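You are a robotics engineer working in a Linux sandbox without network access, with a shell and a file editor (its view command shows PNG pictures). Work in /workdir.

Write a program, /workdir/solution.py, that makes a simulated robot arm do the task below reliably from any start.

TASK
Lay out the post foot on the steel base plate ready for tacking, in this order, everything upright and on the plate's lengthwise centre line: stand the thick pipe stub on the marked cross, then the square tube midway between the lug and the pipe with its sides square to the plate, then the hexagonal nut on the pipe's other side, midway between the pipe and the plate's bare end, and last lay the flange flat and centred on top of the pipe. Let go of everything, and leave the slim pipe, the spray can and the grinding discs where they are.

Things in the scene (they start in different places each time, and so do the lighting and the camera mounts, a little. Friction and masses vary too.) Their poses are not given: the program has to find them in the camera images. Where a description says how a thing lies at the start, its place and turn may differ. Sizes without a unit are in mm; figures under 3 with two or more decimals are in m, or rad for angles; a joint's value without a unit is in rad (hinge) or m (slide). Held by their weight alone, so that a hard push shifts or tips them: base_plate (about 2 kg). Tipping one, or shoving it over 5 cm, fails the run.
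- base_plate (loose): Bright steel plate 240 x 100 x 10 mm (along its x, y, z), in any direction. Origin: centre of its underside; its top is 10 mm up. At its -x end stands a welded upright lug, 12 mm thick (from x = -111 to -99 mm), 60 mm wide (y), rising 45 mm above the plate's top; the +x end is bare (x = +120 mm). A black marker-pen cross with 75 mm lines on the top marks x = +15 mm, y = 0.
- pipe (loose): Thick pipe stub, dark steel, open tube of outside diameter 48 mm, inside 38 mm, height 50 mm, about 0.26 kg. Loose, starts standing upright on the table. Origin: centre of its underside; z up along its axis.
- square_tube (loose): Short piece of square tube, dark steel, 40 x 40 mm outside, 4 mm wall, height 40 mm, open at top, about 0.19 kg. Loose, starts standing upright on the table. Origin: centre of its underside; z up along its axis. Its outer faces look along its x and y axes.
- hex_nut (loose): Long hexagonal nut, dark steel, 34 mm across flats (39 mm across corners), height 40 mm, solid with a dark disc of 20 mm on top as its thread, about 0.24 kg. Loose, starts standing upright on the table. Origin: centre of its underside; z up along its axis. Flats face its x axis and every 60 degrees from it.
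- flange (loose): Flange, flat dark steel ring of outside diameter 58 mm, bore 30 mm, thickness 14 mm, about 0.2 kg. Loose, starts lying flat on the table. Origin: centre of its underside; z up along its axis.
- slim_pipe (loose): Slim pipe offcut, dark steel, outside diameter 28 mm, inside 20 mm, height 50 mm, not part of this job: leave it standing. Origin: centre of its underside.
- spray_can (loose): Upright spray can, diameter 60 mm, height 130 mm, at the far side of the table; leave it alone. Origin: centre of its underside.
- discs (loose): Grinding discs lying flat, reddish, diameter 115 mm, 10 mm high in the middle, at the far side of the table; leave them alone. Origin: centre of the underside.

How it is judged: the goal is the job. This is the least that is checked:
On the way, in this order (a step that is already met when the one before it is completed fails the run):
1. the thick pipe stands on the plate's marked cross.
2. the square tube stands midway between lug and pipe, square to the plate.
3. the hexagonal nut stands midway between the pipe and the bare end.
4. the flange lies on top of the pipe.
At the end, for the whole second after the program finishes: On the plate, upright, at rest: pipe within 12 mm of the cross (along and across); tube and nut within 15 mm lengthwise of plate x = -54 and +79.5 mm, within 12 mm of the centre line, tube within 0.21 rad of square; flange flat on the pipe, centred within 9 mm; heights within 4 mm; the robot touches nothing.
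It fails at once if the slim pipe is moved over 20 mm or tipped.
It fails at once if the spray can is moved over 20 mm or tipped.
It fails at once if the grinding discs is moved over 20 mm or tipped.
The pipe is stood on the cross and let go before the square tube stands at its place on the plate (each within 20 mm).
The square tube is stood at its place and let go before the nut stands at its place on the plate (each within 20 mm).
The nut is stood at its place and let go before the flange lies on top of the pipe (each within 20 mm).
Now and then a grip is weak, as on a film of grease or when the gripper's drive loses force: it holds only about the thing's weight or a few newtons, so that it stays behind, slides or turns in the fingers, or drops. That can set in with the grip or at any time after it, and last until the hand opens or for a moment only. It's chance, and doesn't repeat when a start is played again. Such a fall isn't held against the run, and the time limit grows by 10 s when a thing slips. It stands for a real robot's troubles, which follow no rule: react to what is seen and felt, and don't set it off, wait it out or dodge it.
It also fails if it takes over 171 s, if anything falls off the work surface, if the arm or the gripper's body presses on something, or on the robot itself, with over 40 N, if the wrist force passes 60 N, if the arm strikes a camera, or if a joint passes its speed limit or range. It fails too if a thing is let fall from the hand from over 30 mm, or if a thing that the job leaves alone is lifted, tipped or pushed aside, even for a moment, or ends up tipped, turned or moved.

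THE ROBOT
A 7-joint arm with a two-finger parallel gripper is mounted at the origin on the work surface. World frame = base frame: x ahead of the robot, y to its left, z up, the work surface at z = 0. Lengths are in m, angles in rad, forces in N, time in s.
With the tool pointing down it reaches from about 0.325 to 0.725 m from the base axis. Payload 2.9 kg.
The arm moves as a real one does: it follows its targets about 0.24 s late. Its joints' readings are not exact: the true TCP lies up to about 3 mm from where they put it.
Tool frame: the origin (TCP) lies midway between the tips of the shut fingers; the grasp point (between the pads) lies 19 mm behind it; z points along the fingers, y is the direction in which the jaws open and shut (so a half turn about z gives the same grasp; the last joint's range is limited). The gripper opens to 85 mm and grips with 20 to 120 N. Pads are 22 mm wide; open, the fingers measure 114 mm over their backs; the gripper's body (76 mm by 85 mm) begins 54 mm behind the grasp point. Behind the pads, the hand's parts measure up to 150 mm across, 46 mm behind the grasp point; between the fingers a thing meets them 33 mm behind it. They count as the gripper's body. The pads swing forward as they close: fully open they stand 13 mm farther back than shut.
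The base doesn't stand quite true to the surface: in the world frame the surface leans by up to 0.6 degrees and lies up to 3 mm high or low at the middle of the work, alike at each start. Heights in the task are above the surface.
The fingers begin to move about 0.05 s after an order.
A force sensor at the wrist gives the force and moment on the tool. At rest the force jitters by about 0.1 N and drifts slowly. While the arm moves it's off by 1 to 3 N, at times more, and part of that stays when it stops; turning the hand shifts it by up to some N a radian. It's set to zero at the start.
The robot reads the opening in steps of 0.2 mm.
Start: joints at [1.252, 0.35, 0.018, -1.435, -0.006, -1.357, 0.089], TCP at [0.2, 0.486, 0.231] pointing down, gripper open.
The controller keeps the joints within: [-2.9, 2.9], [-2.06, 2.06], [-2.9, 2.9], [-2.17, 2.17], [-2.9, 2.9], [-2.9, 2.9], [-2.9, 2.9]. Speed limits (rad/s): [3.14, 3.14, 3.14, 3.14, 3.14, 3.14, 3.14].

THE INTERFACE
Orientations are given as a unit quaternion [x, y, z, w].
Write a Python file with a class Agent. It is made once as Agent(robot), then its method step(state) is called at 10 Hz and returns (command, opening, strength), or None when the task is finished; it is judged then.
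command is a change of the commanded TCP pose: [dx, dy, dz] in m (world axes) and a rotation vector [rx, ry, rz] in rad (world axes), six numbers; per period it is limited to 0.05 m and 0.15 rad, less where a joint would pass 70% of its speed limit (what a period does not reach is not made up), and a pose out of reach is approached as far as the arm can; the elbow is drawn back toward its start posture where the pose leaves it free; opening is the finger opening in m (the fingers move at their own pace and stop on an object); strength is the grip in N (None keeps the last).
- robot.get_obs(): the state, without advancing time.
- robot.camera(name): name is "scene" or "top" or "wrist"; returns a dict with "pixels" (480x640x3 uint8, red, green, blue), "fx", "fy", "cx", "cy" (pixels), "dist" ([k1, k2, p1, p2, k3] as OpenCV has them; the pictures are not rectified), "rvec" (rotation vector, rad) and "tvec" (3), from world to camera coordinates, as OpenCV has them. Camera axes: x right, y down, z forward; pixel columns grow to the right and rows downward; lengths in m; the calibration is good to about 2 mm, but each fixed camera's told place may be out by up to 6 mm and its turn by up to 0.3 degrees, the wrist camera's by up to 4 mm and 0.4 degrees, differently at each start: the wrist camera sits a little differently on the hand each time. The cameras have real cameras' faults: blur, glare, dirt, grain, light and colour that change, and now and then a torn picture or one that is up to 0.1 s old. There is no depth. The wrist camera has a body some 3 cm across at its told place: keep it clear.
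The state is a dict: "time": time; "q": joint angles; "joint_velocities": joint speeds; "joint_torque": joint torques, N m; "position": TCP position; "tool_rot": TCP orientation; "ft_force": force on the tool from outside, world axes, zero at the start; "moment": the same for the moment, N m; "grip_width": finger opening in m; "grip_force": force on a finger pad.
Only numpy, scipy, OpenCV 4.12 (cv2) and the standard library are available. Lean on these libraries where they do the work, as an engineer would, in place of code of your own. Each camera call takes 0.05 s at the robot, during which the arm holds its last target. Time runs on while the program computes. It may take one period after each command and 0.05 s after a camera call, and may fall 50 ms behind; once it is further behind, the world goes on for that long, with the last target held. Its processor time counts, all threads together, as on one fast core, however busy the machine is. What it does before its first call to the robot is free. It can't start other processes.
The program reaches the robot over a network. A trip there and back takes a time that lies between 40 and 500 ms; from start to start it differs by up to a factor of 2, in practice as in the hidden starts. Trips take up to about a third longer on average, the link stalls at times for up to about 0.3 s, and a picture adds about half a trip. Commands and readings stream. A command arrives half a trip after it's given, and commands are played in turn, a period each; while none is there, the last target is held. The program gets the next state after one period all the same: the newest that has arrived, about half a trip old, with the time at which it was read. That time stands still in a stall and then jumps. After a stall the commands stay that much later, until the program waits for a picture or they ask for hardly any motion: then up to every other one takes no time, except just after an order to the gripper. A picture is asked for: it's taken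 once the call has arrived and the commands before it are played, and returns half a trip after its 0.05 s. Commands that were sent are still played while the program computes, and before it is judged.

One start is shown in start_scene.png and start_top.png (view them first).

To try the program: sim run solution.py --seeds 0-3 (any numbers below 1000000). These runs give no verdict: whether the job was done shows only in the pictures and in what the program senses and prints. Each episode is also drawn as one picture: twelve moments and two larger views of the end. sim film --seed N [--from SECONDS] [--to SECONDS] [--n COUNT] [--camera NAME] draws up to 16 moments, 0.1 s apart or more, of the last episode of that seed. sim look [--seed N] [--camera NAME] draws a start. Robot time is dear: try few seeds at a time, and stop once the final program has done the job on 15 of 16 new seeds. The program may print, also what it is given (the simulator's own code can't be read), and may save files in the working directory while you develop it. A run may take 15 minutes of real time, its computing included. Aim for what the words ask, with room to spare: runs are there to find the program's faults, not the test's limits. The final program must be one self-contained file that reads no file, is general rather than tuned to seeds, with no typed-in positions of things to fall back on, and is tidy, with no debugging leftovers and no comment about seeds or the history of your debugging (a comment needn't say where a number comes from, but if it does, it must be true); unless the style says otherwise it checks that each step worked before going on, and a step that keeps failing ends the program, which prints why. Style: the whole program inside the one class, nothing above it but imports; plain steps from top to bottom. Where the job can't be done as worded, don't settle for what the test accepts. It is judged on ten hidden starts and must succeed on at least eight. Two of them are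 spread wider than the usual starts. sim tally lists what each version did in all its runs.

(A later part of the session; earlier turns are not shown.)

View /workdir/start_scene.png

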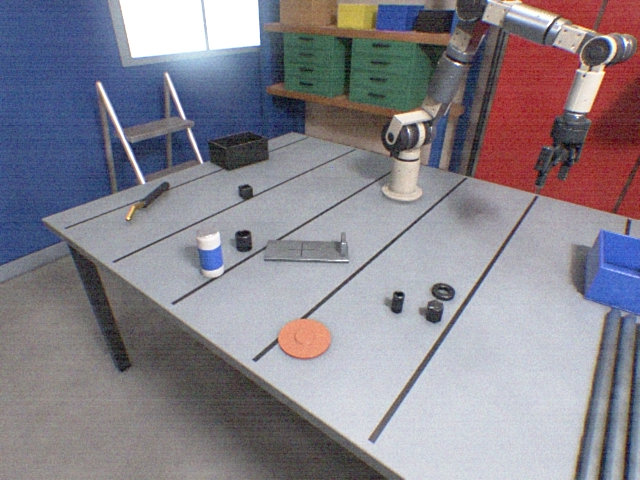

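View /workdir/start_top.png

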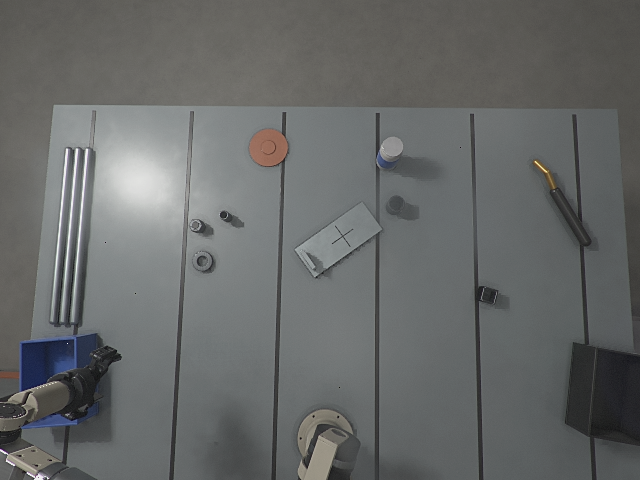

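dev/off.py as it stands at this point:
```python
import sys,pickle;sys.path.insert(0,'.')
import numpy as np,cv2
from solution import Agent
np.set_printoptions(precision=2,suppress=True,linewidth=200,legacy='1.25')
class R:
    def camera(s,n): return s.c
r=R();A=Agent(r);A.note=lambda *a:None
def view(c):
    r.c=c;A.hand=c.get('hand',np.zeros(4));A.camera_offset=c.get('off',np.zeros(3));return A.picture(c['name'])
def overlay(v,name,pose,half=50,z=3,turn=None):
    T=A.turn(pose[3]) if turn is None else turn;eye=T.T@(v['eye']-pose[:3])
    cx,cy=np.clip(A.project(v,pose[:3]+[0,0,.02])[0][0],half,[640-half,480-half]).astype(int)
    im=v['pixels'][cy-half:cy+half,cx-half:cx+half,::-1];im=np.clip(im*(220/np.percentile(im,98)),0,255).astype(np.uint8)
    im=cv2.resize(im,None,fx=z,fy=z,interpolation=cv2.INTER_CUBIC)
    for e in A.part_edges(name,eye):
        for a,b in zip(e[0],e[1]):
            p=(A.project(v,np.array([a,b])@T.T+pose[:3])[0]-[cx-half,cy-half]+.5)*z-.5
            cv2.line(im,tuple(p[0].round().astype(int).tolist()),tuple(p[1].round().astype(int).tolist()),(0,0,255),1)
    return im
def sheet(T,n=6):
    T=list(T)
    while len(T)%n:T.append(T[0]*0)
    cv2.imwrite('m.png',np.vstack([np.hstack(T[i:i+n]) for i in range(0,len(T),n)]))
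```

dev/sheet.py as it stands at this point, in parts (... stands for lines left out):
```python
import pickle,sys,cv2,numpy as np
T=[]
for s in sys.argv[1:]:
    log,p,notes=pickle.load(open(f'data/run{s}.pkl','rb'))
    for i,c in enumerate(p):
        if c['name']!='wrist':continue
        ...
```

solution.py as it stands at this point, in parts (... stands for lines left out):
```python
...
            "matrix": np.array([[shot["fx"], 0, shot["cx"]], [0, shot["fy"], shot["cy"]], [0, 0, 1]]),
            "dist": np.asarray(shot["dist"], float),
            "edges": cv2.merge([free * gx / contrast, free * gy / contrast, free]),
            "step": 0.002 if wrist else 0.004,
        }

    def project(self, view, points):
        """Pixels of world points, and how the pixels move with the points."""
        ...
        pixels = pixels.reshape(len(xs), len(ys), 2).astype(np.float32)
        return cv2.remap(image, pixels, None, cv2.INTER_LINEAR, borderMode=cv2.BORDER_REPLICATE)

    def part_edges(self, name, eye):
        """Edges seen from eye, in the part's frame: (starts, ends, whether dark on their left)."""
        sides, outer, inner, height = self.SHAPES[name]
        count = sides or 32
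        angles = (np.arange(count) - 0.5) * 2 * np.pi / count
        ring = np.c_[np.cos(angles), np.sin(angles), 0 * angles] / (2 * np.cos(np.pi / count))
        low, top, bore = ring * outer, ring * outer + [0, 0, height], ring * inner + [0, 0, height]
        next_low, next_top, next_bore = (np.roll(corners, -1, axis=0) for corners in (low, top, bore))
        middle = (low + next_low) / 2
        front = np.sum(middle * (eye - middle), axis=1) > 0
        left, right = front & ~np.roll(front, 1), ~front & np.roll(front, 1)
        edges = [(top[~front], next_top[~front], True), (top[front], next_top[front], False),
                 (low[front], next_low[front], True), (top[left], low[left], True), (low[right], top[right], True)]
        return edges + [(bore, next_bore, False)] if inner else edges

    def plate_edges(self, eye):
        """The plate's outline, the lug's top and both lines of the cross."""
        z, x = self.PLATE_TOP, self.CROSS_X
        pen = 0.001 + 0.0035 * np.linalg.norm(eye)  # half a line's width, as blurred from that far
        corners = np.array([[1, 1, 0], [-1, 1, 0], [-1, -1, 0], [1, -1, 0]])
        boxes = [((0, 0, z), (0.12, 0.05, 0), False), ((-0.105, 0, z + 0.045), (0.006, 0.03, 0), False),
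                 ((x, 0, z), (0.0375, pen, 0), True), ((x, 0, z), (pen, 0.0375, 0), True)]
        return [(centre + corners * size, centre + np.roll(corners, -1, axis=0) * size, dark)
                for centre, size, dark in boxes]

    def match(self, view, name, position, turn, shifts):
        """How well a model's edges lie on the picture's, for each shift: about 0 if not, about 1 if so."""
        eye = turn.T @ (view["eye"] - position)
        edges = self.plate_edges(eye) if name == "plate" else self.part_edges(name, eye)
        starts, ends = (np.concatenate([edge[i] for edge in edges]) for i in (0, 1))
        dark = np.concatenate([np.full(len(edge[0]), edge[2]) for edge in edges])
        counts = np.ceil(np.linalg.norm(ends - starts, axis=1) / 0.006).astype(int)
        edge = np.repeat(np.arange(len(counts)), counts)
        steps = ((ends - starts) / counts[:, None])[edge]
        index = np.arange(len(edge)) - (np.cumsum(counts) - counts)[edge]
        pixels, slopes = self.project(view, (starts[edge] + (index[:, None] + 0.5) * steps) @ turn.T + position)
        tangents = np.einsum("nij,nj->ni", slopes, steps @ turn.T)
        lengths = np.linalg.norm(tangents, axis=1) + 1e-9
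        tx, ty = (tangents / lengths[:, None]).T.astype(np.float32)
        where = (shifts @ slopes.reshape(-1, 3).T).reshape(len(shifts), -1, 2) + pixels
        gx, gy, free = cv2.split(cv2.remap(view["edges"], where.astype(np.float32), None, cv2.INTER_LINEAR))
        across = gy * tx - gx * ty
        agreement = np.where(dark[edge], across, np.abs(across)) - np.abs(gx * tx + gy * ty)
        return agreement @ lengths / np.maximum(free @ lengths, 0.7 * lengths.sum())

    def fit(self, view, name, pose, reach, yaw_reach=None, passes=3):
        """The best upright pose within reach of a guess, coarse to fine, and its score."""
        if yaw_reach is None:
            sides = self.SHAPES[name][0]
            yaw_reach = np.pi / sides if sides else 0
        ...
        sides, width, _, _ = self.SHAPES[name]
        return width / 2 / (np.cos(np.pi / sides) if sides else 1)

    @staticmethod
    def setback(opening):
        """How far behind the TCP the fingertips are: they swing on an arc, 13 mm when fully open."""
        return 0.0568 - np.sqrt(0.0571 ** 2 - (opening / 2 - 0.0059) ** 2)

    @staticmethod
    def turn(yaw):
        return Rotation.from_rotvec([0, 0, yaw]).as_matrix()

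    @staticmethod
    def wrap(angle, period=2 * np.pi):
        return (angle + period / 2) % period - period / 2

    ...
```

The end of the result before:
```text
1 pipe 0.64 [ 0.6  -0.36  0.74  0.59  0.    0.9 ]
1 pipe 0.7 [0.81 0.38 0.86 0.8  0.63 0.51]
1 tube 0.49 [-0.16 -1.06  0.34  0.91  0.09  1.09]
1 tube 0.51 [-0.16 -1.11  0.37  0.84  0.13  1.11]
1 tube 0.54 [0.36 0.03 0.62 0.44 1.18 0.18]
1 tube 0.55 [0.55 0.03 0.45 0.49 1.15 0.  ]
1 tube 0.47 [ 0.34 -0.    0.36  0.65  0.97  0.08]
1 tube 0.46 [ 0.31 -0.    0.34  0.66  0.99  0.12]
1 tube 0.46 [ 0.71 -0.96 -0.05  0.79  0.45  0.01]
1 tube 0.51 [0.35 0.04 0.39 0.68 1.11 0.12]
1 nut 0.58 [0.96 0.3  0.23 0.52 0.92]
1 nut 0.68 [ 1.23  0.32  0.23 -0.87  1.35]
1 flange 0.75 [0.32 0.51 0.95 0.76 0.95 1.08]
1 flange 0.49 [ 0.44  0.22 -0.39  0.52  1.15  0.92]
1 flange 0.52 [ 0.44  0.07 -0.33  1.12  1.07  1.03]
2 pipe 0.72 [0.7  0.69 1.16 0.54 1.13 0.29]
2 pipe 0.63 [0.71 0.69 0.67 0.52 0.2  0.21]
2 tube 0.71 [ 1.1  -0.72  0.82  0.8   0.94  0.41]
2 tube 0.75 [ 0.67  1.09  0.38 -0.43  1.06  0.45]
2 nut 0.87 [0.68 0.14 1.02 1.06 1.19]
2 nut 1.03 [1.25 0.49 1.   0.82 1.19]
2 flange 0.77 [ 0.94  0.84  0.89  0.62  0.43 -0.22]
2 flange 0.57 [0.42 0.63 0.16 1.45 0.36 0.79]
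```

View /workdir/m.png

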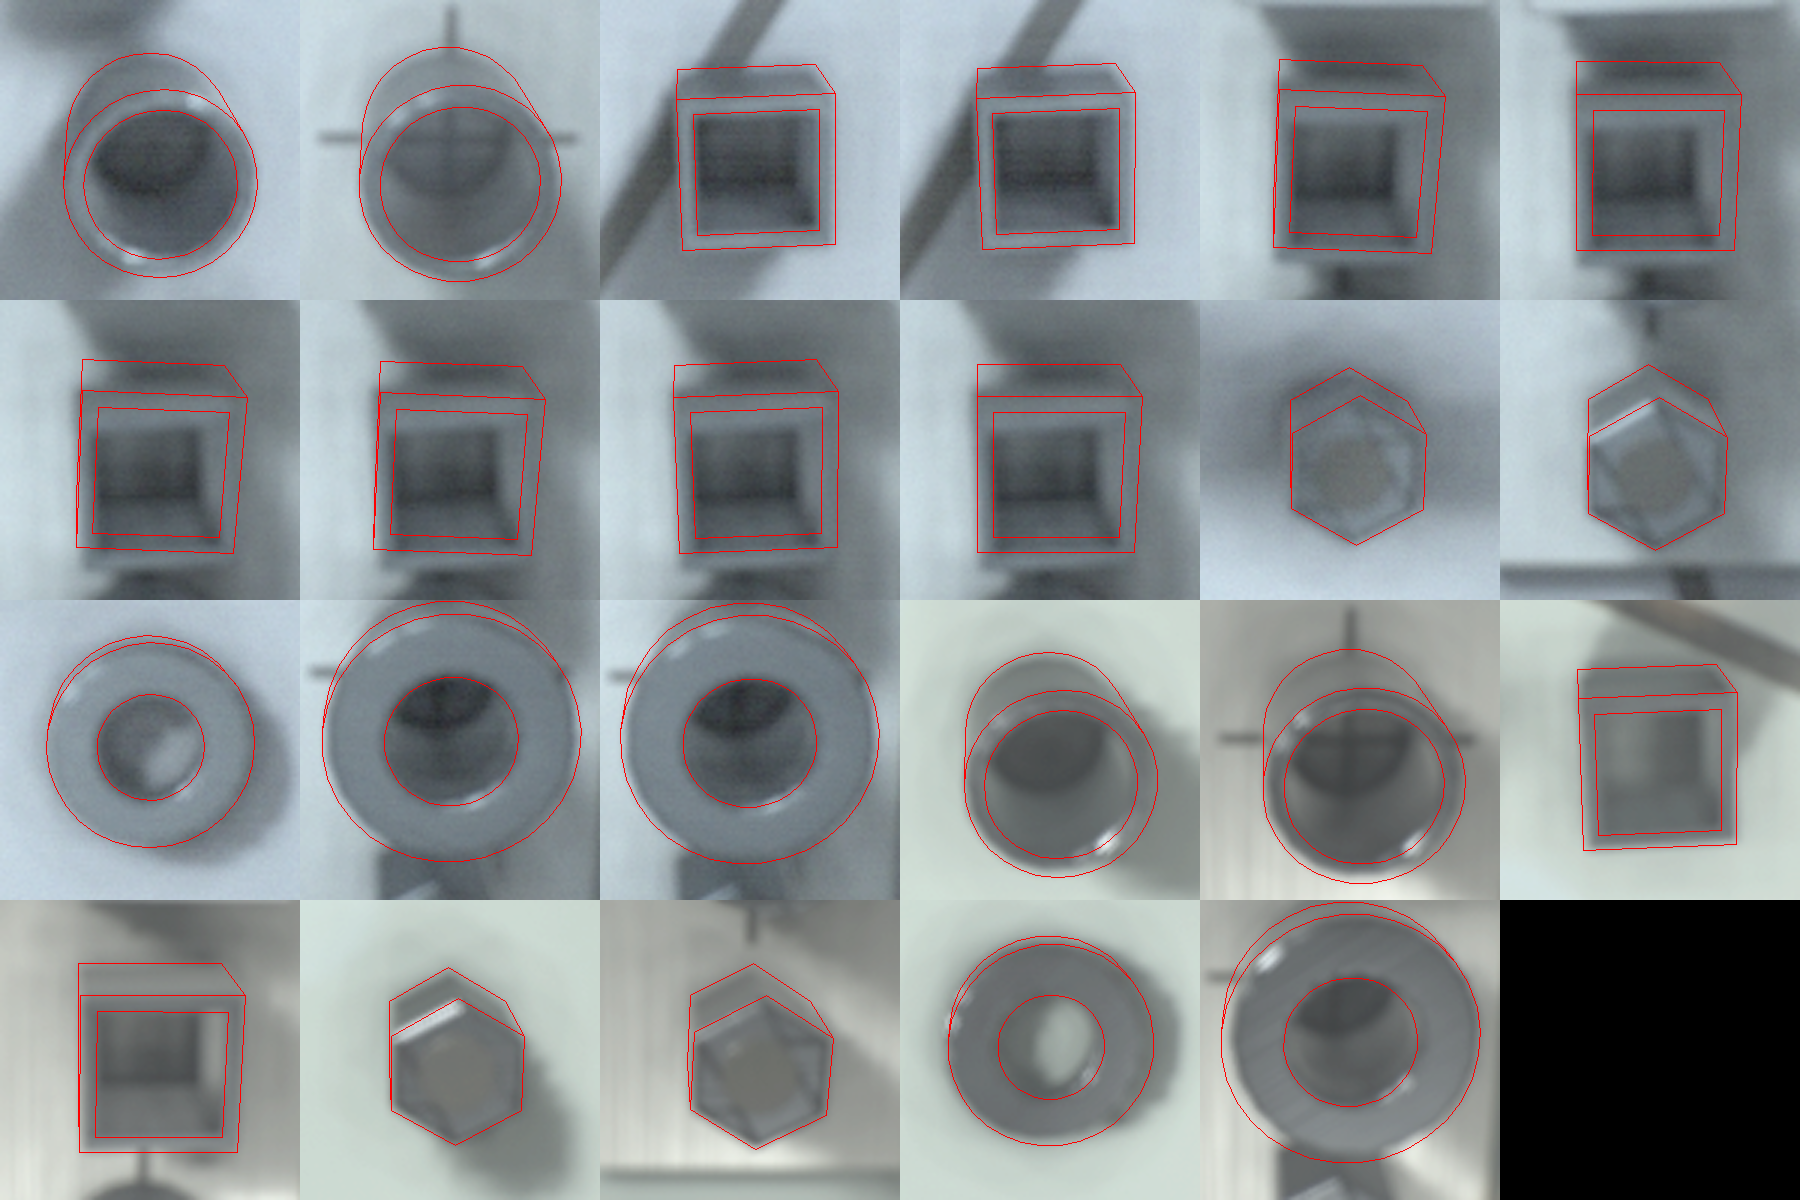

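```bash
cd /workdir; python3 - <<'E'
s=open('solution.py').read()
a=s.index('    def part_edges'); b=s.index('    def fit(self')
s=s[:a]+'''    def part_edges(self, name, eye):
        """Edges seen from eye, in the part's frame: (starts, ends, whether dark on their left)."""
        sides, outer, inner, height = self.SHAPES[name]
        count = sides or 32
        angles = (np.arange(count) - 0.5) * 2 * np.pi / count
        corners = np.c_[np.cos(angles), np.sin(angles), 0 * angles] / (2 * np.cos(np.pi / count))
        ring = np.array(self.cut(corners, np.roll(corners, -1, axis=0), 32 // count))
        low, top = ring * outer, ring * outer + [0, 0, height]
        front = np.cross(low[1] - low[0], eye - low[0])[:, 2] < 0
        left, right = front & ~np.roll(front, 1), ~front & np.roll(front, 1)
        edges = [(*top[:, ~front], True), (*top[:, front], False), (*low[:, front], True),
                 (*self.cut(top[0, left], low[0, left], 6), True), (*self.cut(low[0, right], top[0, right], 6), True)]
        if inner:
            bore = ring * inner
            middles = bore.mean(axis=0)
            sight = middles + (eye - middles) * height / eye[2]
            seen = (np.cross(bore[1] - bore[0], sight[:, None] - bore[0])[:, :, 2] > 0).all(axis=1)
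            edges += [(*(bore + [0, 0, height]), False), (*bore[:, seen], False)]
        return edges

    def plate_edges(self, eye):
        """The plate's outline, the lug's top and both lines of the cross."""
        z, x = self.PLATE_TOP, self.CROSS_X
        pen = 0.001 + 0.0035 * np.linalg.norm(eye)  # half a line's width, as blurred from that far
        corners = np.array([[1, 1, 0], [-1, 1, 0], [-1, -1, 0], [1, -1, 0]])
        boxes = [((0, 0, z), (0.12, 0.05, 0), False), ((-0.105, 0, z + 0.045), (0.006, 0.03, 0), False),
                 ((x, 0, z), (0.0375, pen, 0), True), ((x, 0, z), (pen, 0.0375, 0), True)]
        return [(*self.cut(centre + corners * size, centre + np.roll(corners, -1, axis=0) * size, 14), dark)
                for centre, size, dark in boxes]

    def match(self, view, name, position, turn, shifts):
        """How well a model's edges lie on the picture's, for each shift: about 0 if not, about 1 if so."""
        eye = turn.T @ (view["eye"] - position)
        edges = self.plate_edges(eye) if name == "plate" else self.part_edges(name, eye)
        starts, ends = (np.concatenate([edge[i] for edge in edges]) @ turn.T + position for i in (0, 1))
        dark = np.concatenate([np.full(len(edge[0]), edge[2]) for edge in edges])
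        pixels, slopes = self.project(view, (starts + ends) / 2)
        tangents = np.einsum("nij,nj->ni", slopes, ends - starts)
        lengths = np.linalg.norm(tangents, axis=1) + 1e-9
        tx, ty = (tangents / lengths[:, None]).T.astype(np.float32)
        where = (shifts @ slopes.reshape(-1, 3).T).reshape(len(shifts), -1, 2) + pixels
        gx, gy, free = cv2.split(cv2.remap(view["edges"], where.astype(np.float32), None, cv2.INTER_LINEAR))
        across = gy * tx - gx * ty
        reverse = np.where(dark, -1 if name == "plate" else view["reverse"], 1).astype(np.float32)
        agreement = np.maximum(across, -reverse * across) - np.abs(gx * tx + gy * ty)
        return agreement @ lengths / np.maximum(free @ lengths, 0.7 * lengths.sum())

'''+s[b:]
s=s.replace('''            "step": 0.002 if wrist else 0.004,
''','''            "step": 0.002 if wrist else 0.004,
            "reverse": 0.5 if wrist else -1,  # from close by, a part can look lighter than its shadow
''')
s=s.replace('''    @staticmethod
    def spread(''','''    @staticmethod
    def cut(starts, ends, pieces):
        points = np.linspace(starts, ends, pieces + 1, axis=1)
        return points[:, :-1].reshape(-1, 3), points[:, 1:].reshape(-1, 3)

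    @staticmethod
    def spread(''')
open('solution.py','w').write(s)
E
cat > dev/t3.py <<'E'
from off import *
T=[]
for s in sys.argv[1:]:
    log,p,notes=pickle.load(open(f'data/run{s}.pkl','rb'))
    for t,k,a in notes:
        if a[0]=='locate':
            v=view(p[k-1]);n=a[1];o=[]
            for rv in (-1,0,1,.5):
                v['reverse']=rv;pose,sc=A.fit(v,n,a[2],.016);o.append(f'{(pose-a[2])[:2]*1000} {A.wrap(pose[3]-a[2][3],np.pi/6):.2f} {sc:.2f}'.ljust(30))
            others=[round(A.fit(v,m,a[2],.016)[1],2) for m in A.SHAPES if m!=n]
            T.append(overlay(v,n,pose));print(s,n.ljust(7),*o,others)
sheet(T)
E
python3 dev/t3.py 1 2
```

View /workdir/m.png

```bash
cd /workdir; python3 - <<'E'
import pickle,numpy as np
np.set_printoptions(precision=2,suppress=True,linewidth=200)
log,p,notes=pickle.load(open('data/run2.pkl','rb'))
for l in log:
    if 14.5<l['time']<28: print('%.2f'%l['time'],l['hand'][:3]*1000,(l['position']-l['hand'][:3])*1000,l['ft_force'],l['moment']*10,'%.1f %.1f'%(l['grip_width']*1000,l['grip_force']))
for n in notes:
    if n[2][0] in('route','grasp','bystanders'):print(n)
E
```

```text
1 pipe    [0. 0.] 0.00 0.68              [ 0.5 -0.5] 0.00 0.69          [ 1.  -0.5] 0.00 0.73          [ 0.5 -0.5] 0.00 0.71          [0.37, 0.52, 0.61, 0.47]
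1 pipe    [0.  0.5] 0.00 0.72            [0.  0.5] 0.00 0.72            [0.  0.5] 0.00 0.72            [0.  0.5] 0.00 0.72            [0.34, 0.6, 0.51, 0.38]
1 tube    [ 0.  -0.5] 0.04 0.48          [-0.5  0. ] 0.00 0.66          [-0.5  0. ] 0.00 0.86          [-0.5  0. ] 0.00 0.77          [0.4, 0.56, 0.48, 0.37]
1 tube    [ 0.  -0.5] 0.04 0.50          [-0.5  0. ] 0.00 0.68          [-0.5  0. ] 0.00 0.88          [-0.5  0. ] 0.00 0.77          [0.39, 0.54, 0.48, 0.35]
1 tube    [-0.5  0. ] 0.00 0.50          [-4.   1.5] 0.00 0.54          [-4.5  1.5] 0.04 0.70          [-4.5  1.5] 0.04 0.62          [0.35, 0.48, 0.35, 0.39]
1 tube    [0.  0.5] 0.00 0.47            [-4.   1.5] 0.00 0.50          [-4.   1.5] 0.04 0.64          [-4.   1.5] 0.00 0.57          [0.36, 0.43, 0.34, 0.36]
1 tube    [0.5 0. ] -0.04 0.47           [-3.5  1.5] -0.04 0.50         [-3.5  1.5] 0.00 0.65          [-3.5  1.5] 0.00 0.57          [0.36, 0.38, 0.3, 0.35]
1 tube    [-0.5  0.5] -0.04 0.43         [-4.5  1.5] 0.00 0.50          [-5.  2.] -0.04 0.65           [-4.5  2. ] 0.00 0.57          [0.37, 0.42, 0.31, 0.35]
1 tube    [-0.5 -0.5] 0.00 0.45          [-4.5  1.5] -0.04 0.51         [-4.5  2. ] 0.00 0.65          [-4.   1.5] 0.04 0.56          [0.35, 0.38, 0.32, 0.33]
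1 tube    [0. 0.] 0.00 0.48              [-3.5  1.5] 0.08 0.50          [-4.   1.5] 0.04 0.65          [-4.   1.5] 0.04 0.57          [0.37, 0.37, 0.3, 0.33]
1 nut     [-0.5  0. ] 0.04 0.57          [-0.5  0. ] 0.04 0.59          [-0.5  0. ] 0.04 0.61          [-0.5  0. ] 0.04 0.60          [0.48, 0.34, 0.48, 0.35]
1 nut     [0. 0.] 0.00 0.68              [-1.  0.] 0.00 0.77            [-1.  0.] 0.00 0.88            [-1.  0.] 0.00 0.83            [0.31, 0.33, 0.32, 0.39]
1 flange  [0. 0.] 0.00 0.73              [0.5 0. ] 0.00 0.78            [1.  0.5] 0.00 0.88            [1.  0.5] 0.00 0.82            [0.57, 0.35, 0.47, 0.51]
1 flange  [0. 0.] 0.00 0.49              [0.5 0. ] 0.00 0.62            [ 0.5 -0.5] 0.00 0.76          [0.5 0. ] 0.00 0.69            [0.36, 0.26, 0.42, 0.47]
1 flange  [0. 0.] 0.00 0.52              [0. 0.] 0.00 0.65              [0. 0.] 0.00 0.78              [0. 0.] 0.00 0.72              [0.38, 0.27, 0.45, 0.47]
2 pipe    [0. 0.] 0.00 0.76              [0.  0.5] 0.00 0.76            [0.  0.5] 0.00 0.77            [0.  0.5] 0.00 0.77            [0.41, 0.67, 0.72, 0.54]
2 pipe    [0. 0.] 0.00 0.68              [0. 0.] 0.00 0.68              [0. 0.] 0.00 0.68              [0. 0.] 0.00 0.68              [0.35, 0.46, 0.49, 0.37]
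2 tube    [0. 0.] 0.00 0.69              [0. 0.] 0.00 0.69              [0. 0.] 0.00 0.69              [0. 0.] 0.00 0.69              [0.4, 0.43, 0.39, 0.29]
2 tube    [0. 0.] 0.00 0.74              [0. 0.] 0.00 0.78              [0. 0.] 0.00 0.83              [0. 0.] 0.00 0.81              [0.37, 0.46, 0.29, 0.4]
2 nut     [0. 0.] 0.00 0.87              [0.5 0.5] 0.00 0.89            [0.5 0.5] 0.00 0.91            [0.5 0.5] 0.00 0.90            [0.39, 0.39, 0.44, 0.37]
2 nut     [0. 0.] 0.00 1.03              [0. 0.] 0.00 1.03              [0. 0.] 0.00 1.03              [0. 0.] 0.00 1.03              [0.34, 0.3, 0.34, 0.41]
2 flange  [0. 1.] 0.00 0.74              [0. 1.] 0.00 0.74              [0. 1.] 0.00 0.74              [0. 1.] 0.00 0.74              [0.49, 0.32, 0.45, 0.32]
2 flange  [0. 0.] 0.00 0.52              [0.5 0. ] 0.00 0.55            [0.5 0. ] 0.00 0.58            [0.5 0. ] 0.00 0.56            [0.34, 0.26, 0.58, 0.42]
```

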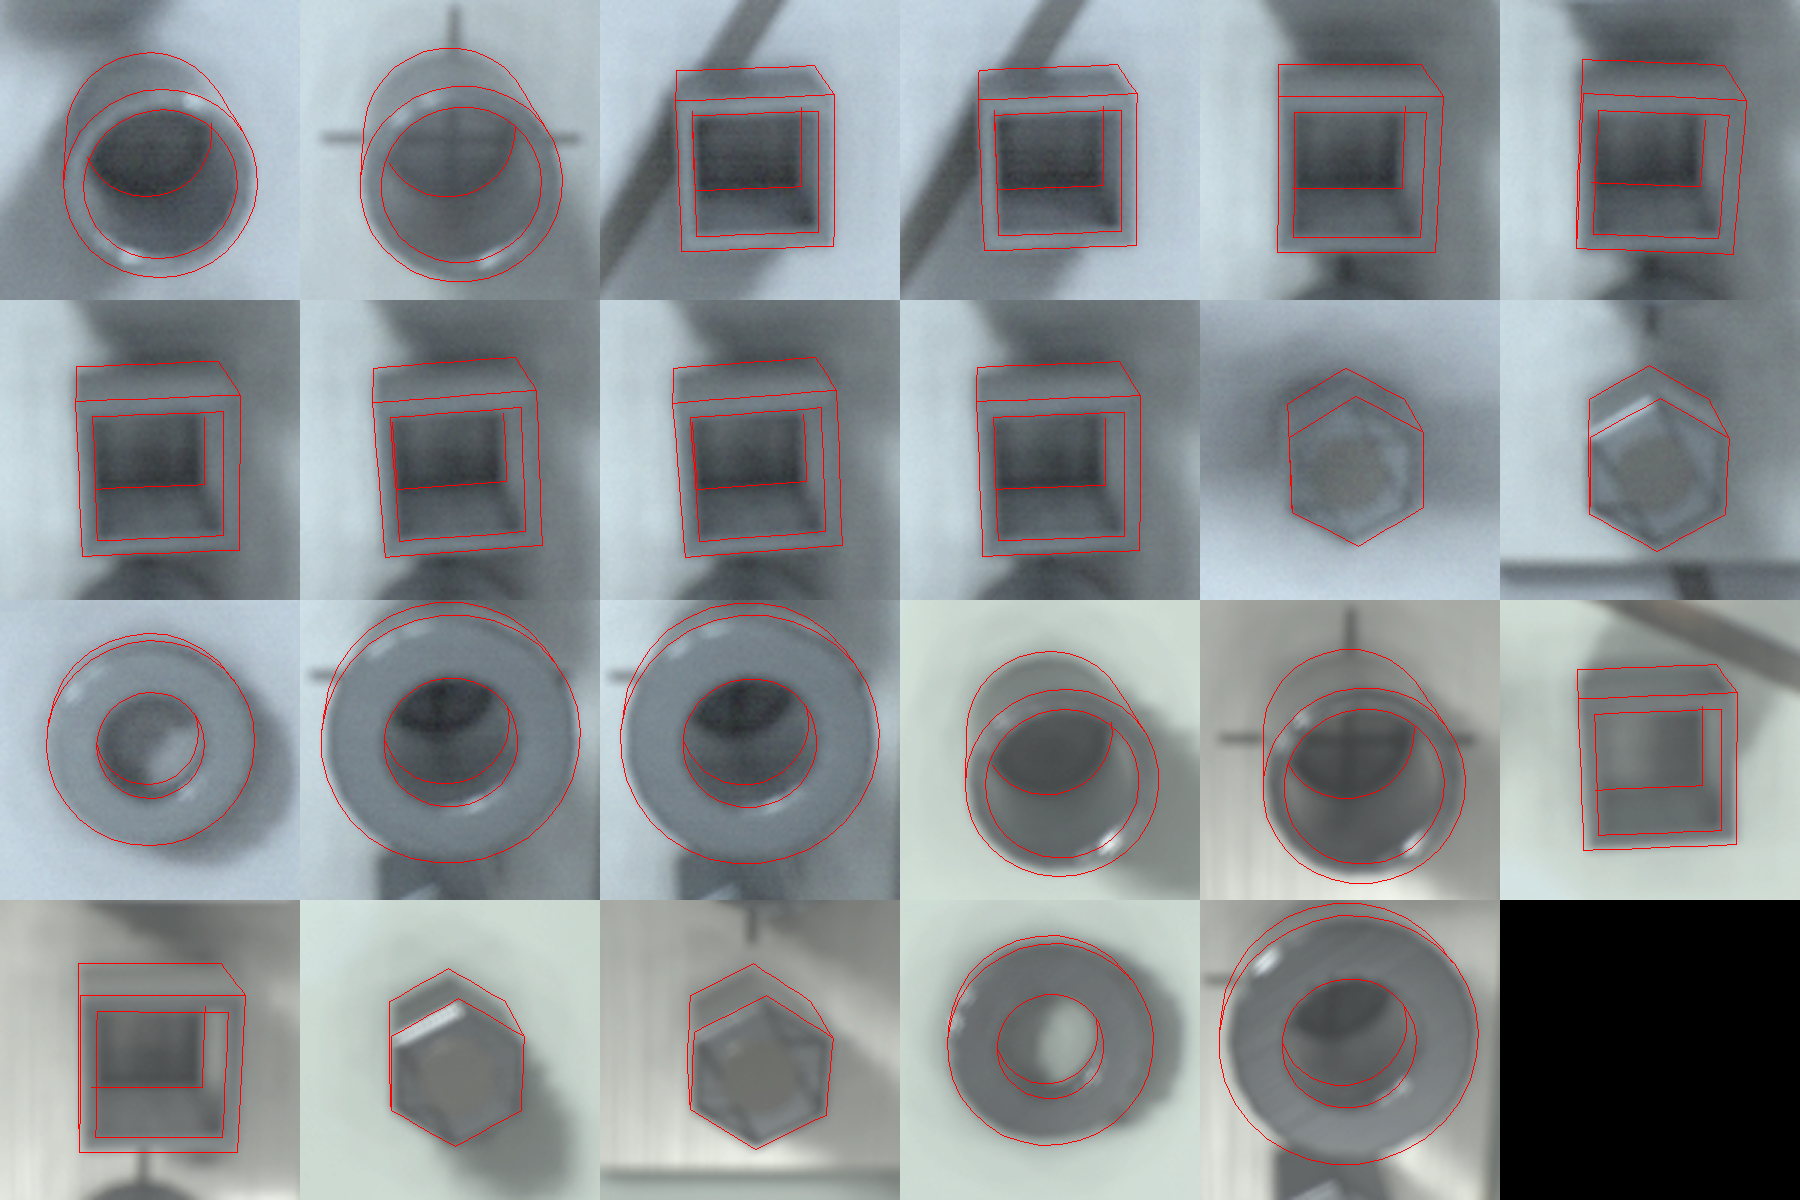

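```text
14.58 [538.2  273.02  45.29] [ 1.19  0.73 31.3 ] [-0.42  0.29  0.05] [-0.09 -0.06 -0.02] 72.0 0.0
14.69 [538.2  273.02  37.86] [ 0.82  0.54 33.09] [ 0.23 -0.35  0.51] [ 0.01 -0.13 -0.02] 72.0 0.0
14.80 [538.2  273.02  31.91] [ 0.58  0.42 32.91] [-0.43 -0.35  0.28] [-0.06 -0.05 -0.06] 72.0 0.0
14.90 [538.2  273.02  27.46] [ 0.39  0.33 30.84] [ 0.02 -0.37  0.27] [-0.07 -0.11  0.  ] 72.0 0.0
15.00 [538.2  273.02  24.49] [ 0.27  0.26 26.79] [-0.54 -0.47  0.26] [-0.06 -0.08 -0.08] 72.0 0.0
15.10 [538.2  273.02  23.  ] [ 0.16  0.21 21.18] [-1.    0.4   0.25] [-0.02 -0.05 -0.05] 72.0 0.0
15.20 [538.2  273.02  23.  ] [ 0.09  0.17 14.74] [ 0.31  0.42 -0.14] [ 0.01 -0.07 -0.03] 72.0 0.0
15.28 [538.2  273.02  23.  ] [ 0.06  0.15 10.19] [-0.26 -0.07  0.41] [-0.04 -0.08 -0.02] 72.0 0.0
15.40 [538.2  273.02  23.  ] [0.05 0.14 5.34] [ 0.   -0.33  0.33] [-0.07 -0.14 -0.06] 72.0 0.0
15.50 [538.2  273.02  23.  ] [0.04 0.13 2.69] [-0.24 -0.04  0.23] [-0.08 -0.08 -0.04] 72.0 0.0
15.60 [538.2  273.02  23.  ] [0.07 0.14 1.32] [-0.3  -0.33  0.27] [-0.09 -0.06 -0.  ] 72.0 0.0
15.70 [538.2  273.02  23.  ] [0.03 0.1  0.61] [-0.01 -0.2   0.34] [-0.07 -0.05 -0.01] 72.0 0.0
15.79 [538.2  273.02  23.  ] [-0.11  0.03  0.21] [-0.15 -0.2   0.32] [-0.05 -0.1  -0.03] 72.0 0.0
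15.90 [538.2  273.02  23.  ] [-0.34 -0.11 -0.13] [0.03 0.01 0.17] [-0.04 -0.07  0.03] 72.0 0.0
16.00 [538.2  273.02  23.  ] [-0.59 -0.26 -0.37] [-0.16 -0.29  0.15] [-0.05 -0.15 -0.06] 61.6 0.0
16.10 [538.2  273.02  23.  ] [-0.7  -0.6  -0.22] [-0.29 -0.39  1.31] [0.1  0.61 0.35] 47.4 25.7
16.19 [538.2  273.02  23.  ] [-0.58 -0.54 -0.27] [-0.16 -0.1   6.78] [-0.09  0.44 -0.11] 47.4 27.3
16.30 [538.2  273.02  24.07] [-0.66 -0.57 -1.32] [1.28 0.16 4.17] [ 0.56 -2.29 -0.06] 47.4 27.1
16.39 [538.2  273.02  26.2 ] [-0.64 -0.55 -3.47] [ 0.03 -0.58  5.1 ] [-0.71 -0.18 -0.1 ] 47.4 27.1
16.50 [538.2  273.02  29.4 ] [-0.65 -0.56 -6.66] [ 0.19 -0.64  4.61] [-0.91 -0.26 -0.11] 47.4 27.1
16.59 [538.2  273.02  33.67] [ -0.65  -0.56 -10.92] [ 0.25 -0.73  3.84] [-1.11 -0.44 -0.07] 47.4 27.1
16.68 [538.2  273.02  39.  ] [ -0.65  -0.55 -16.22] [ 0.2  -0.91  1.25] [-1.65 -0.78 -0.1 ] 47.4 26.9
16.79 [538.2  273.02  44.33] [ -0.66  -0.39 -21.48] [-0.02 -0.71 -2.22] [-0.56 -0.09  0.01] 47.4 26.6
16.79 [538.2  273.02  48.6 ] [ -0.66  -0.39 -25.75] [-0.02 -0.71 -2.22] [-0.56 -0.09  0.01] 47.4 26.6
16.99 [538.2  273.02  51.8 ] [ -2.    -0.06 -26.96] [ 0.2  -0.44 -3.85] [ 0.16  0.   -0.08] 47.4 26.6
17.10 [538.2  273.02  53.93] [ -1.26  -0.22 -23.76] [ 0.42  0.66 -2.88] [ 0.03 -0.23 -0.05] 47.4 26.6
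17.19 [538.2  273.02  55.  ] [ -0.7   -0.04 -19.89] [-0.55 -0.61 -2.83] [0.06 0.01 0.  ] 47.4 26.6
17.28 [538.2  273.02  55.  ] [ -0.35   0.04 -15.04] [ 0.16 -0.1  -2.43] [ 0.02 -0.04 -0.04] 47.4 26.6
17.39 [538.2  273.02  55.  ] [-0.06  0.11 -9.85] [-0.07  0.06 -2.58] [ 0.04  0.   -0.02] 47.4 26.6
17.50 [538.2  273.02  55.  ] [ 0.05  0.12 -5.79] [ 0.14 -0.5  -3.14] [0.05 0.01 0.01] 47.4 26.6
17.60 [538.2  273.02  55.  ] [ 0.08  0.12 -3.13] [ 0.35 -0.4  -2.41] [-0.07  0.   -0.01] 47.4 26.6
17.70 [538.2  273.02  55.  ] [ 0.08  0.12 -1.53] [ 0.05 -0.46 -2.89] [-0.02 -0.04 -0.03] 47.4 26.6
17.80 [538.2  273.02  55.  ] [ 0.03  0.1  -0.76] [-0.08 -0.41 -2.69] [ 0.01 -0.04 -0.09] 47.4 26.6
17.88 [539.   270.39  55.  ] [-0.78  2.72 -0.47] [-0.08 -0.24 -2.79] [-0.03 -0.03 -0.04] 47.4 26.6
18.34 [540.59 265.13  55.  ] [-2.31  8.02  0.12] [ 0.1  -0.22 -2.76] [ 0.04 -0.07 -0.08] 47.4 26.6
18.44 [542.99 257.24  55.  ] [-4.69 15.91  0.16] [ 0.02 -0.21 -2.59] [-0.01 -0.03 -0.04] 47.4 26.6
18.54 [546.18 246.72  55.  ] [-7.86 26.34  0.16] [-0.03 -0.14 -2.84] [-0.04 -0.   -0.09] 47.4 26.6
18.62 [550.17 233.57  55.  ] [-11.82  39.39   0.16] [-0.17  0.05 -2.71] [ 0.23  0.16 -0.04] 47.4 26.6
18.74 [554.16 220.42  55.  ] [-14.24  49.68   0.84] [ 0.13  0.81 -2.85] [0.31 0.34 0.  ] 47.4 26.6
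18.84 [558.15 207.27  55.  ] [-15.08  56.72   1.88] [ 0.77  0.35 -2.76] [ 0.33 -0.14  0.01] 47.4 26.6
18.94 [562.14 194.12  55.  ] [-16.72  61.16   1.41] [ 0.03  0.52 -2.93] [ 0.14  0.15 -0.09] 47.4 26.6
18.97 [566.13 180.96  55.  ] [-20.18  71.88   1.22] [-0.06  0.49 -3.23] [ 0.22  0.16 -0.05] 47.4 26.6
19.14 [570.12 167.81  55.  ] [-18.75  64.89   0.5 ] [ 0.37 -0.59 -2.99] [ 0.04  0.05 -0.03] 47.4 26.6
19.23 [574.1  154.66  55.  ] [-19.44  66.62   0.35] [-0.13 -1.04 -2.53] [-0.19 -0.06 -0.05] 47.4 26.6
19.34 [578.09 141.51  55.  ] [-19.78  67.81   0.22] [-0.32 -0.57 -2.71] [-0.2  -0.11 -0.03] 47.4 26.6
19.44 [582.08 128.36  55.  ] [-21.15  71.72   0.15] [-0.05 -0.32 -3.21] [-0.45  0.    0.05] 47.4 26.6
19.54 [586.07 115.21  55.  ] [-23.2   77.82   0.07] [ 0.05 -0.08 -2.94] [-0.01 -0.   -0.09] 47.4 26.6
19.64 [590.06 102.06  55.  ] [-25.11  83.93   0.01] [-0.48  1.56 -3.1 ] [ 2.59  0.86 -0.04] 47.4 26.6
19.72 [594.05  88.91  55.  ] [-25.87  86.83   0.05] [-0.37 -1.19 -2.7 ] [ 0.02 -0.01 -0.05] 47.4 26.6
19.84 [598.04  75.76  55.  ] [-24.54  81.29   0.2 ] [-0.15 -1.27 -2.64] [-0.18 -0.29 -0.09] 47.4 26.6
19.93 [602.03  62.6   55.  ] [-25.37  81.89   0.17] [-0.22 -0.18 -3.28] [-0.11  0.01 -0.03] 47.4 26.6
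20.04 [605.22  52.08  55.  ] [-25.    77.58   0.6 ] [-0.37 -0.04 -2.91] [ 0.01  0.1  -0.05] 47.4 26.6
20.13 [607.62  44.19  55.  ] [-22.53  73.46   2.42] [ 0.36 -0.38 -2.2 ] [-0.06 -0.19 -0.07] 47.4 26.6
20.24 [609.21  38.93  55.  ] [-19.35  64.55   2.1 ] [ 0.42 -0.05 -3.01] [-0.    0.02  0.  ] 47.4 26.6
20.32 [610.01  36.3   55.  ] [-16.81  56.24   1.4 ] [ 0.45 -1.   -2.38] [ 0.01  0.01 -0.06] 47.4 26.6
20.42 [610.01  36.3   55.  ] [-13.14  44.21   0.79] [-0.34 -0.41 -2.51] [-0.11 -0.1  -0.02] 47.4 26.6
20.53 [610.01  36.3   55.  ] [-8.84 29.72  0.32] [ 0.12 -0.26 -3.43] [-0.21 -0.02 -0.01] 47.4 26.6
20.62 [610.01  36.3   55.  ] [-5.94 19.28  0.12] [-0.36  0.3  -3.16] [-0.14 -0.06 -0.02] 47.4 26.6
20.74 [610.01  36.3   55.  ] [-3.01  7.13  0.01] [ 0.4   0.11 -2.36] [-0.16 -0.1  -0.05] 47.4 26.6
20.84 [610.01  36.3   55.  ] [-1.55  1.04  0.02] [-0.27 -2.02 -2.54] [-1.62  0.01 -0.03] 47.4 26.6
20.94 [610.01  36.3   55.  ] [-0.78  1.3  -0.01] [-0.16 -0.4  -2.69] [-0.   -0.02 -0.04] 47.4 26.6
21.04 [610.01  36.3   55.  ] [-0.48  1.53  0.02] [-0.08  0.21 -2.54] [ 0.1   0.03 -0.03] 47.4 26.6
21.13 [610.01  36.3   55.  ] [-0.37  1.81  0.03] [-0.13 -0.22 -2.75] [ 0.09 -0.08 -0.01] 47.4 26.6
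21.24 [610.01  36.3   55.  ] [-0.3   2.46 -0.02] [-0.27  0.07 -2.76] [-0.09 -0.01 -0.08] 47.4 26.6
21.33 [610.01  36.3   55.  ] [-0.29  3.04 -0.05] [-0.13 -0.05 -2.51] [ 0.01 -0.05 -0.09] 47.4 26.6
21.44 [610.01  36.3   55.  ] [-0.27  3.24 -0.09] [-0.22  0.18 -2.9 ] [ 0.62  0.05 -0.03] 47.4 26.6
21.54 [610.01  36.3   55.  ] [-0.07  1.48 -0.01] [ 0.01 -0.37 -2.8 ] [-0.12 -0.16 -0.05] 47.4 26.6
21.63 [610.01  36.3   54.5 ] [-0.01  0.7   0.51] [-0.23 -0.25 -2.65] [-0.04 -0.01 -0.03] 47.4 26.6
22.06 [610.01  36.3   53.5 ] [0.09 0.22 1.48] [ 0.19 -0.54 -2.66] [-0.11 -0.04 -0.07] 47.4 26.6
22.16 [610.01  36.3   52.  ] [0.08 0.21 2.98] [-0.04 -0.55 -2.6 ] [-0.06 -0.12 -0.02] 47.4 26.6
22.25 [610.01  36.3   50.  ] [0.08 0.25 4.97] [ 0.03 -0.42 -2.63] [ 0.04 -0.11 -0.02] 47.4 26.6
22.35 [610.01  36.3   47.5 ] [0.07 0.22 7.46] [-0.02 -0.39 -2.53] [-0.03 -0.   -0.05] 47.4 26.6
22.46 [610.01  36.3   45.  ] [-0.12  0.19  9.28] [-0.01 -0.68 -2.58] [-0.05 -0.12 -0.02] 47.4 26.6
22.56 [610.01  36.3   43.  ] [ 0.06  0.2  10.43] [-0.  -0.4 -2.8] [ 0.18  0.17 -0.09] 47.4 26.6
22.65 [610.01  36.3   41.5 ] [ 1.09  0.13 10.94] [-0.2  -0.61 -2.51] [-0.11 -0.02 -0.05] 47.4 26.6
22.74 [610.01  36.3   40.5 ] [ 2.05  0.34 10.63] [-0.14 -0.58 -2.44] [-0.02 -0.07 -0.  ] 47.4 26.6
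22.86 [610.01  36.3   40.  ] [1.67 0.43 8.14] [-0.36 -0.09 -2.8 ] [ 0.08  0.07 -0.05] 47.4 26.6
22.96 [610.01  36.3   40.  ] [0.99 0.38 5.52] [-0.47 -0.07 -3.1 ] [-0.06 -0.08  0.02] 47.4 26.6
23.06 [610.01  36.3   40.  ] [0.61 0.34 3.47] [-0.13 -0.44 -2.74] [-0.15 -0.07 -0.  ] 47.4 26.6
23.16 [610.01  36.3   40.  ] [0.38 0.41 1.96] [-0.05 -0.36 -2.38] [ 0.04 -0.09 -0.  ] 47.4 26.6
23.25 [610.01  36.3   40.  ] [0.26 0.42 1.05] [ 0.01 -0.31 -2.65] [-0.02 -0.02 -0.01] 47.4 26.6
23.35 [610.01  36.3   40.  ] [0.19 0.39 0.5 ] [-0.04 -0.3  -2.48] [-0.12 -0.08 -0.06] 47.4 26.6
23.46 [610.01  36.3   39.4 ] [0.15 0.43 0.82] [-0.14 -0.27 -2.45] [ 0.02 -0.13  0.03] 47.4 26.6
23.56 [610.01  36.3   38.8 ] [0.12 0.44 1.29] [-0.05 -0.35 -2.49] [ 0.02 -0.02 -0.05] 47.4 26.6
23.64 [610.01  36.3   38.2 ] [0.11 0.4  1.84] [-0.12 -0.37 -2.54] [-0.1  -0.02 -0.11] 47.4 26.6
23.76 [610.01  36.3   37.93] [0.11 0.41 2.  ] [-0.15 -0.01 -2.46] [ 0.17 -0.   -0.08] 47.4 26.6
23.85 [610.01  36.3   37.69] [0.15 0.19 2.  ] [-0.06 -0.57 -2.32] [-0.15 -0.1  -0.05] 47.4 26.6
23.96 [610.01  36.3   37.2 ] [0.13 0.22 2.  ] [-0.13 -0.42 -2.4 ] [-0.09 -0.03 -0.06] 47.4 26.6
24.06 [610.01  36.3   36.69] [0.1  0.26 2.  ] [-0.08 -0.26 -2.45] [-0.03 -0.01  0.03] 47.4 26.6
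24.16 [610.01  36.3   36.28] [0.1  0.25 2.  ] [-0.01 -0.25 -2.43] [-0.12 -0.04 -0.06] 47.4 26.6
24.24 [610.01  36.3   36.  ] [0.11 0.26 2.  ] [ 0.04 -0.26 -2.35] [-0.08 -0.04  0.03] 47.4 26.6
24.36 [610.01  36.3   35.59] [ 0.11 -0.2   2.  ] [-0.1  -0.43 -2.5 ] [-0.18 -0.02 -0.04] 47.4 26.6
24.44 [610.01  36.3   35.22] [ 0.1  -0.17  2.  ] [-0.02 -0.38 -2.62] [-0.01 -0.09 -0.  ] 47.4 26.6
24.55 [610.01  36.3   34.75] [ 0.09 -0.18  2.  ] [ 0.09 -0.43 -2.45] [-0.06  0.04 -0.  ] 47.4 26.6
24.65 [610.01  36.3   34.36] [ 0.1  -0.17  2.  ] [ 0.12 -0.54 -2.52] [-0.11 -0.   -0.12] 47.4 26.6
24.75 [610.01  36.3   33.99] [ 0.1  -0.14  2.  ] [-0.11 -0.38 -2.63] [-0.03 -0.05 -0.07] 47.4 26.6
24.84 [610.01  36.3   33.63] [ 0.09 -0.14  2.  ] [-0.14 -0.25 -2.51] [-0.05 -0.   -0.09] 47.4 26.6
24.95 [610.01  36.3   33.18] [ 0.09 -0.14  2.  ] [ 0.11 -0.22 -2.54] [-0.1  -0.04 -0.07] 47.4 26.6
25.06 [610.01  36.3   32.74] [ 0.09 -0.11  2.  ] [-0.11 -0.4  -2.62] [ 0.02 -0.04 -0.07] 47.4 26.6
25.06 [610.01  36.3   32.74] [ 0.09 -0.11  2.  ] [-0.11 -0.4  -2.62] [ 0.02 -0.04 -0.07] 47.4 26.6
25.25 [610.01  36.3   32.14] [ 0.09 -0.11  1.86] [ 0.04 -0.44 -2.83] [-0.02 -0.07 -0.05] 47.4 26.6
25.33 [610.01  36.3   31.67] [ 0.08 -0.08  2.  ] [-0.09 -0.48 -2.87] [ 0.05  0.02 -0.03] 47.4 26.6
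25.46 [610.01  36.3   31.28] [ 0.06 -0.2   2.  ] [-0.17 -0.41 -2.71] [-0.08 -0.06 -0.02] 47.4 26.6
25.55 [610.01  36.3   31.03] [ 0.06 -0.05  2.  ] [-0.21 -0.39 -2.6 ] [ 0.   -0.07 -0.05] 47.4 26.6
25.65 [610.01  36.3   30.73] [ 0.07 -0.01  2.  ] [-0.13 -0.29 -2.51] [-0.04 -0.07 -0.05] 47.4 26.6
25.76 [610.01  36.3   30.28] [0.06 0.01 2.  ] [ 0.11 -0.5  -2.56] [-0.05 -0.07 -0.04] 47.4 26.6
25.86 [610.01  36.3   29.85] [0.05 0.02 2.  ] [-0.01 -0.45 -2.69] [ 0.01 -0.   -0.02] 47.4 26.6
25.95 [610.01  36.3   29.68] [0.1  0.03 2.  ] [-0.12 -0.24 -1.42] [-0.09  0.07 -0.01] 47.4 26.6
26.05 [610.01  36.3   29.64] [0.17 0.03 2.  ] [-0.61 -0.1   0.37] [-0.1   0.88 -0.11] 47.4 26.8
26.16 [610.01  36.3   31.6 ] [0.4  0.01 0.  ] [-1.13 -0.36  2.59] [-0.35  1.71 -0.04] 47.4 26.9
26.25 [610.01  36.3   31.6 ] [ 0.58  0.01 -0.04] [-1.73 -0.44  5.32] [-0.15  2.88 -0.05] 47.4 27.2
26.36 [610.01  36.3   31.6 ] [ 0.72  0.   -0.06] [-2.15 -0.38  7.45] [-0.04  3.84 -0.07] 47.4 27.3
26.37 [610.01  36.3   31.6 ] [ 0.73  0.01 -0.06] [-2.22 -0.42  7.41] [-0.03  3.86 -0.04] 47.4 27.3
26.56 [610.01  36.3   31.6 ] [ 0.73  0.13 -1.03] [ 0.2  -0.57 -0.79] [ 0.05 -0.36 -0.1 ] 53.4 0.0
26.65 [610.01  36.3   34.44] [ 0.39  0.03 -3.88] [ 0.19 -0.57  0.38] [ 0.04 -0.36 -0.12] 66.4 0.0
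26.73 [610.01  36.3   40.11] [ 0.38  0.08 -9.52] [-0.16 -0.59  0.3 ] [ 0.02 -0.14 -0.13] 68.1 0.0
26.86 [610.01  36.3   48.61] [  0.37   0.08 -18.06] [-0.21 -0.6   0.32] [ 0.01 -0.21 -0.12] 68.1 0.0
26.96 [610.01  36.3   59.95] [  0.03  -0.01 -29.4 ] [-0.22 -0.59  0.16] [-0.05 -0.16 -0.09] 68.1 0.0
27.06 [610.01  36.3   74.13] [ -0.47  -0.09 -43.58] [-0.06 -0.31  0.19] [-0.04 -0.2  -0.12] 68.1 0.0
27.16 [610.01  36.3   88.3 ] [ -1.73  -0.27 -57.75] [ 0.28 -0.32  0.15] [-0.02 -0.15 -0.07] 68.1 0.0
27.26 [610.01  36.3  102.48] [ -3.76  -0.62 -70.36] [-0.45 -0.01 -0.97] [-0.    0.02 -0.09] 68.1 0.0
27.36 [610.01  36.3  116.65] [ -2.76  -0.72 -76.8 ] [-0.32  0.35 -0.72] [ 0.   -0.18 -0.1 ] 68.1 0.0
27.44 [610.01  36.3  127.99] [ -1.63  -0.81 -79.22] [-0.64 -0.38 -0.65] [ 0.04 -0.19 -0.08] 68.1 0.0
27.54 [610.01  36.3  136.5 ] [ -0.69  -0.71 -75.28] [-0.01 -0.4  -0.35] [-0.09 -0.14 -0.06] 68.1 0.0
27.64 [610.01  36.3  142.17] [ -0.12   0.29 -67.54] [-0.07 -0.53 -0.64] [ 0.11 -0.12 -0.02] 68.1 0.0
27.75 [610.01  36.3  145.  ] [  0.22   0.27 -55.37] [-0.26  0.43  0.02] [-0.08 -0.14 -0.06] 68.1 0.0
27.86 [610.01  36.3  145.  ] [  0.45   0.07 -40.49] [-0.95 -0.3  -0.14] [-0.03 -0.04 -0.02] 68.1 0.0
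27.96 [610.01  36.3  145.  ] [  0.5   -0.06 -28.12] [ 0.25 -0.05 -0.2 ] [-0.03 -0.12 -0.05] 68.1 0.0
(0.0, 2, ('bystanders', array([ 0.78, -0.17]), array([0.8 , 0.26])))
(10.1167, 4, ('grasp', 'pipe', np.float64(0.05600460397447554), 0.07200000000000001, np.float64(0.11107121882599752)))
(13.4167, 5, ('grasp', 'pipe', np.float64(0.05413737622220266), 0.07200000000000001, np.float64(0.10864558122814688)))
(17.875, 6, ('route', [[538.0, 273.0, 55.0], [542.0, 260.0, 55.0], [552.0, 226.0, 55.0], [566.0, 180.0, 55.0], [582.0, 129.0, 55.0], [596.0, 83.0, 55.0], [606.0, 49.0, 55.0], [610.0, 36.0, 55.0]], array([0.52, 0.58])))
(28.6583, 8, ('grasp', 'tube', np.float64(-0.5125817205154135), 0.064, np.float64(0.039492464299590524)))
(32.725, 9, ('grasp', 'tube', np.float64(-0.4739603060095714), 0.064, np.float64(0.0390749152605004)))
(37.4833, 10, ('route', [[497.0, -383.0, 45.0], [482.0, -320.0, 45.0], [506.0, -255.0, 83.0], [554.0, -188.0, 45.0], [610.0, -121.0, 45.0], [658.0, -54.0, 45.0], [683.0, 11.0, 45.0], [668.0, 74.0, 45.0]], array([-1.13,  0.58])))
(50.65, 12, ('grasp', 'nut', np.float64(0.03021321268912658), 0.058, np.float64(0.21716533203891766)))
(53.575, 13, ('grasp', 'nut', np.float64(0.0247638742429519), 0.058, np.float64(0.22005329627157974)))
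(58.3417, 14, ('route', [[378.0, 345.0, 45.0], [388.0, 325.0, 45.0], [413.0, 276.0, 45.0], [448.0, 209.0, 45.0], [486.0, 136.0, 45.0], [521.0, 69.0, 45.0], [546.0, 20.0, 45.0], [556.0, 1.0, 45.0]], array([0.76, 0.58])))
(69.4917, 16, ('grasp', 'flange', np.float64(-0.15111819366208756), 0.082, np.float64(0.026659964901075348)))
(71.9, 17, ('grasp', 'flange', np.float64(0.021083917448125433), 0.082, np.float64(0.025754184739365762)))
(80.8833, 18, ('route', [[642.0, 219.0, 30.0], [636.0, 216.0, 30.0], [620.0, 208.0, 30.0], [601.0, 192.0, 30.0], [585.0, 169.0, 30.0], [577.0, 136.0, 62.0], [584.0, 93.0, 80.0], [612.0, 38.0, 80.0]], array([0.35, 0.58])))
```

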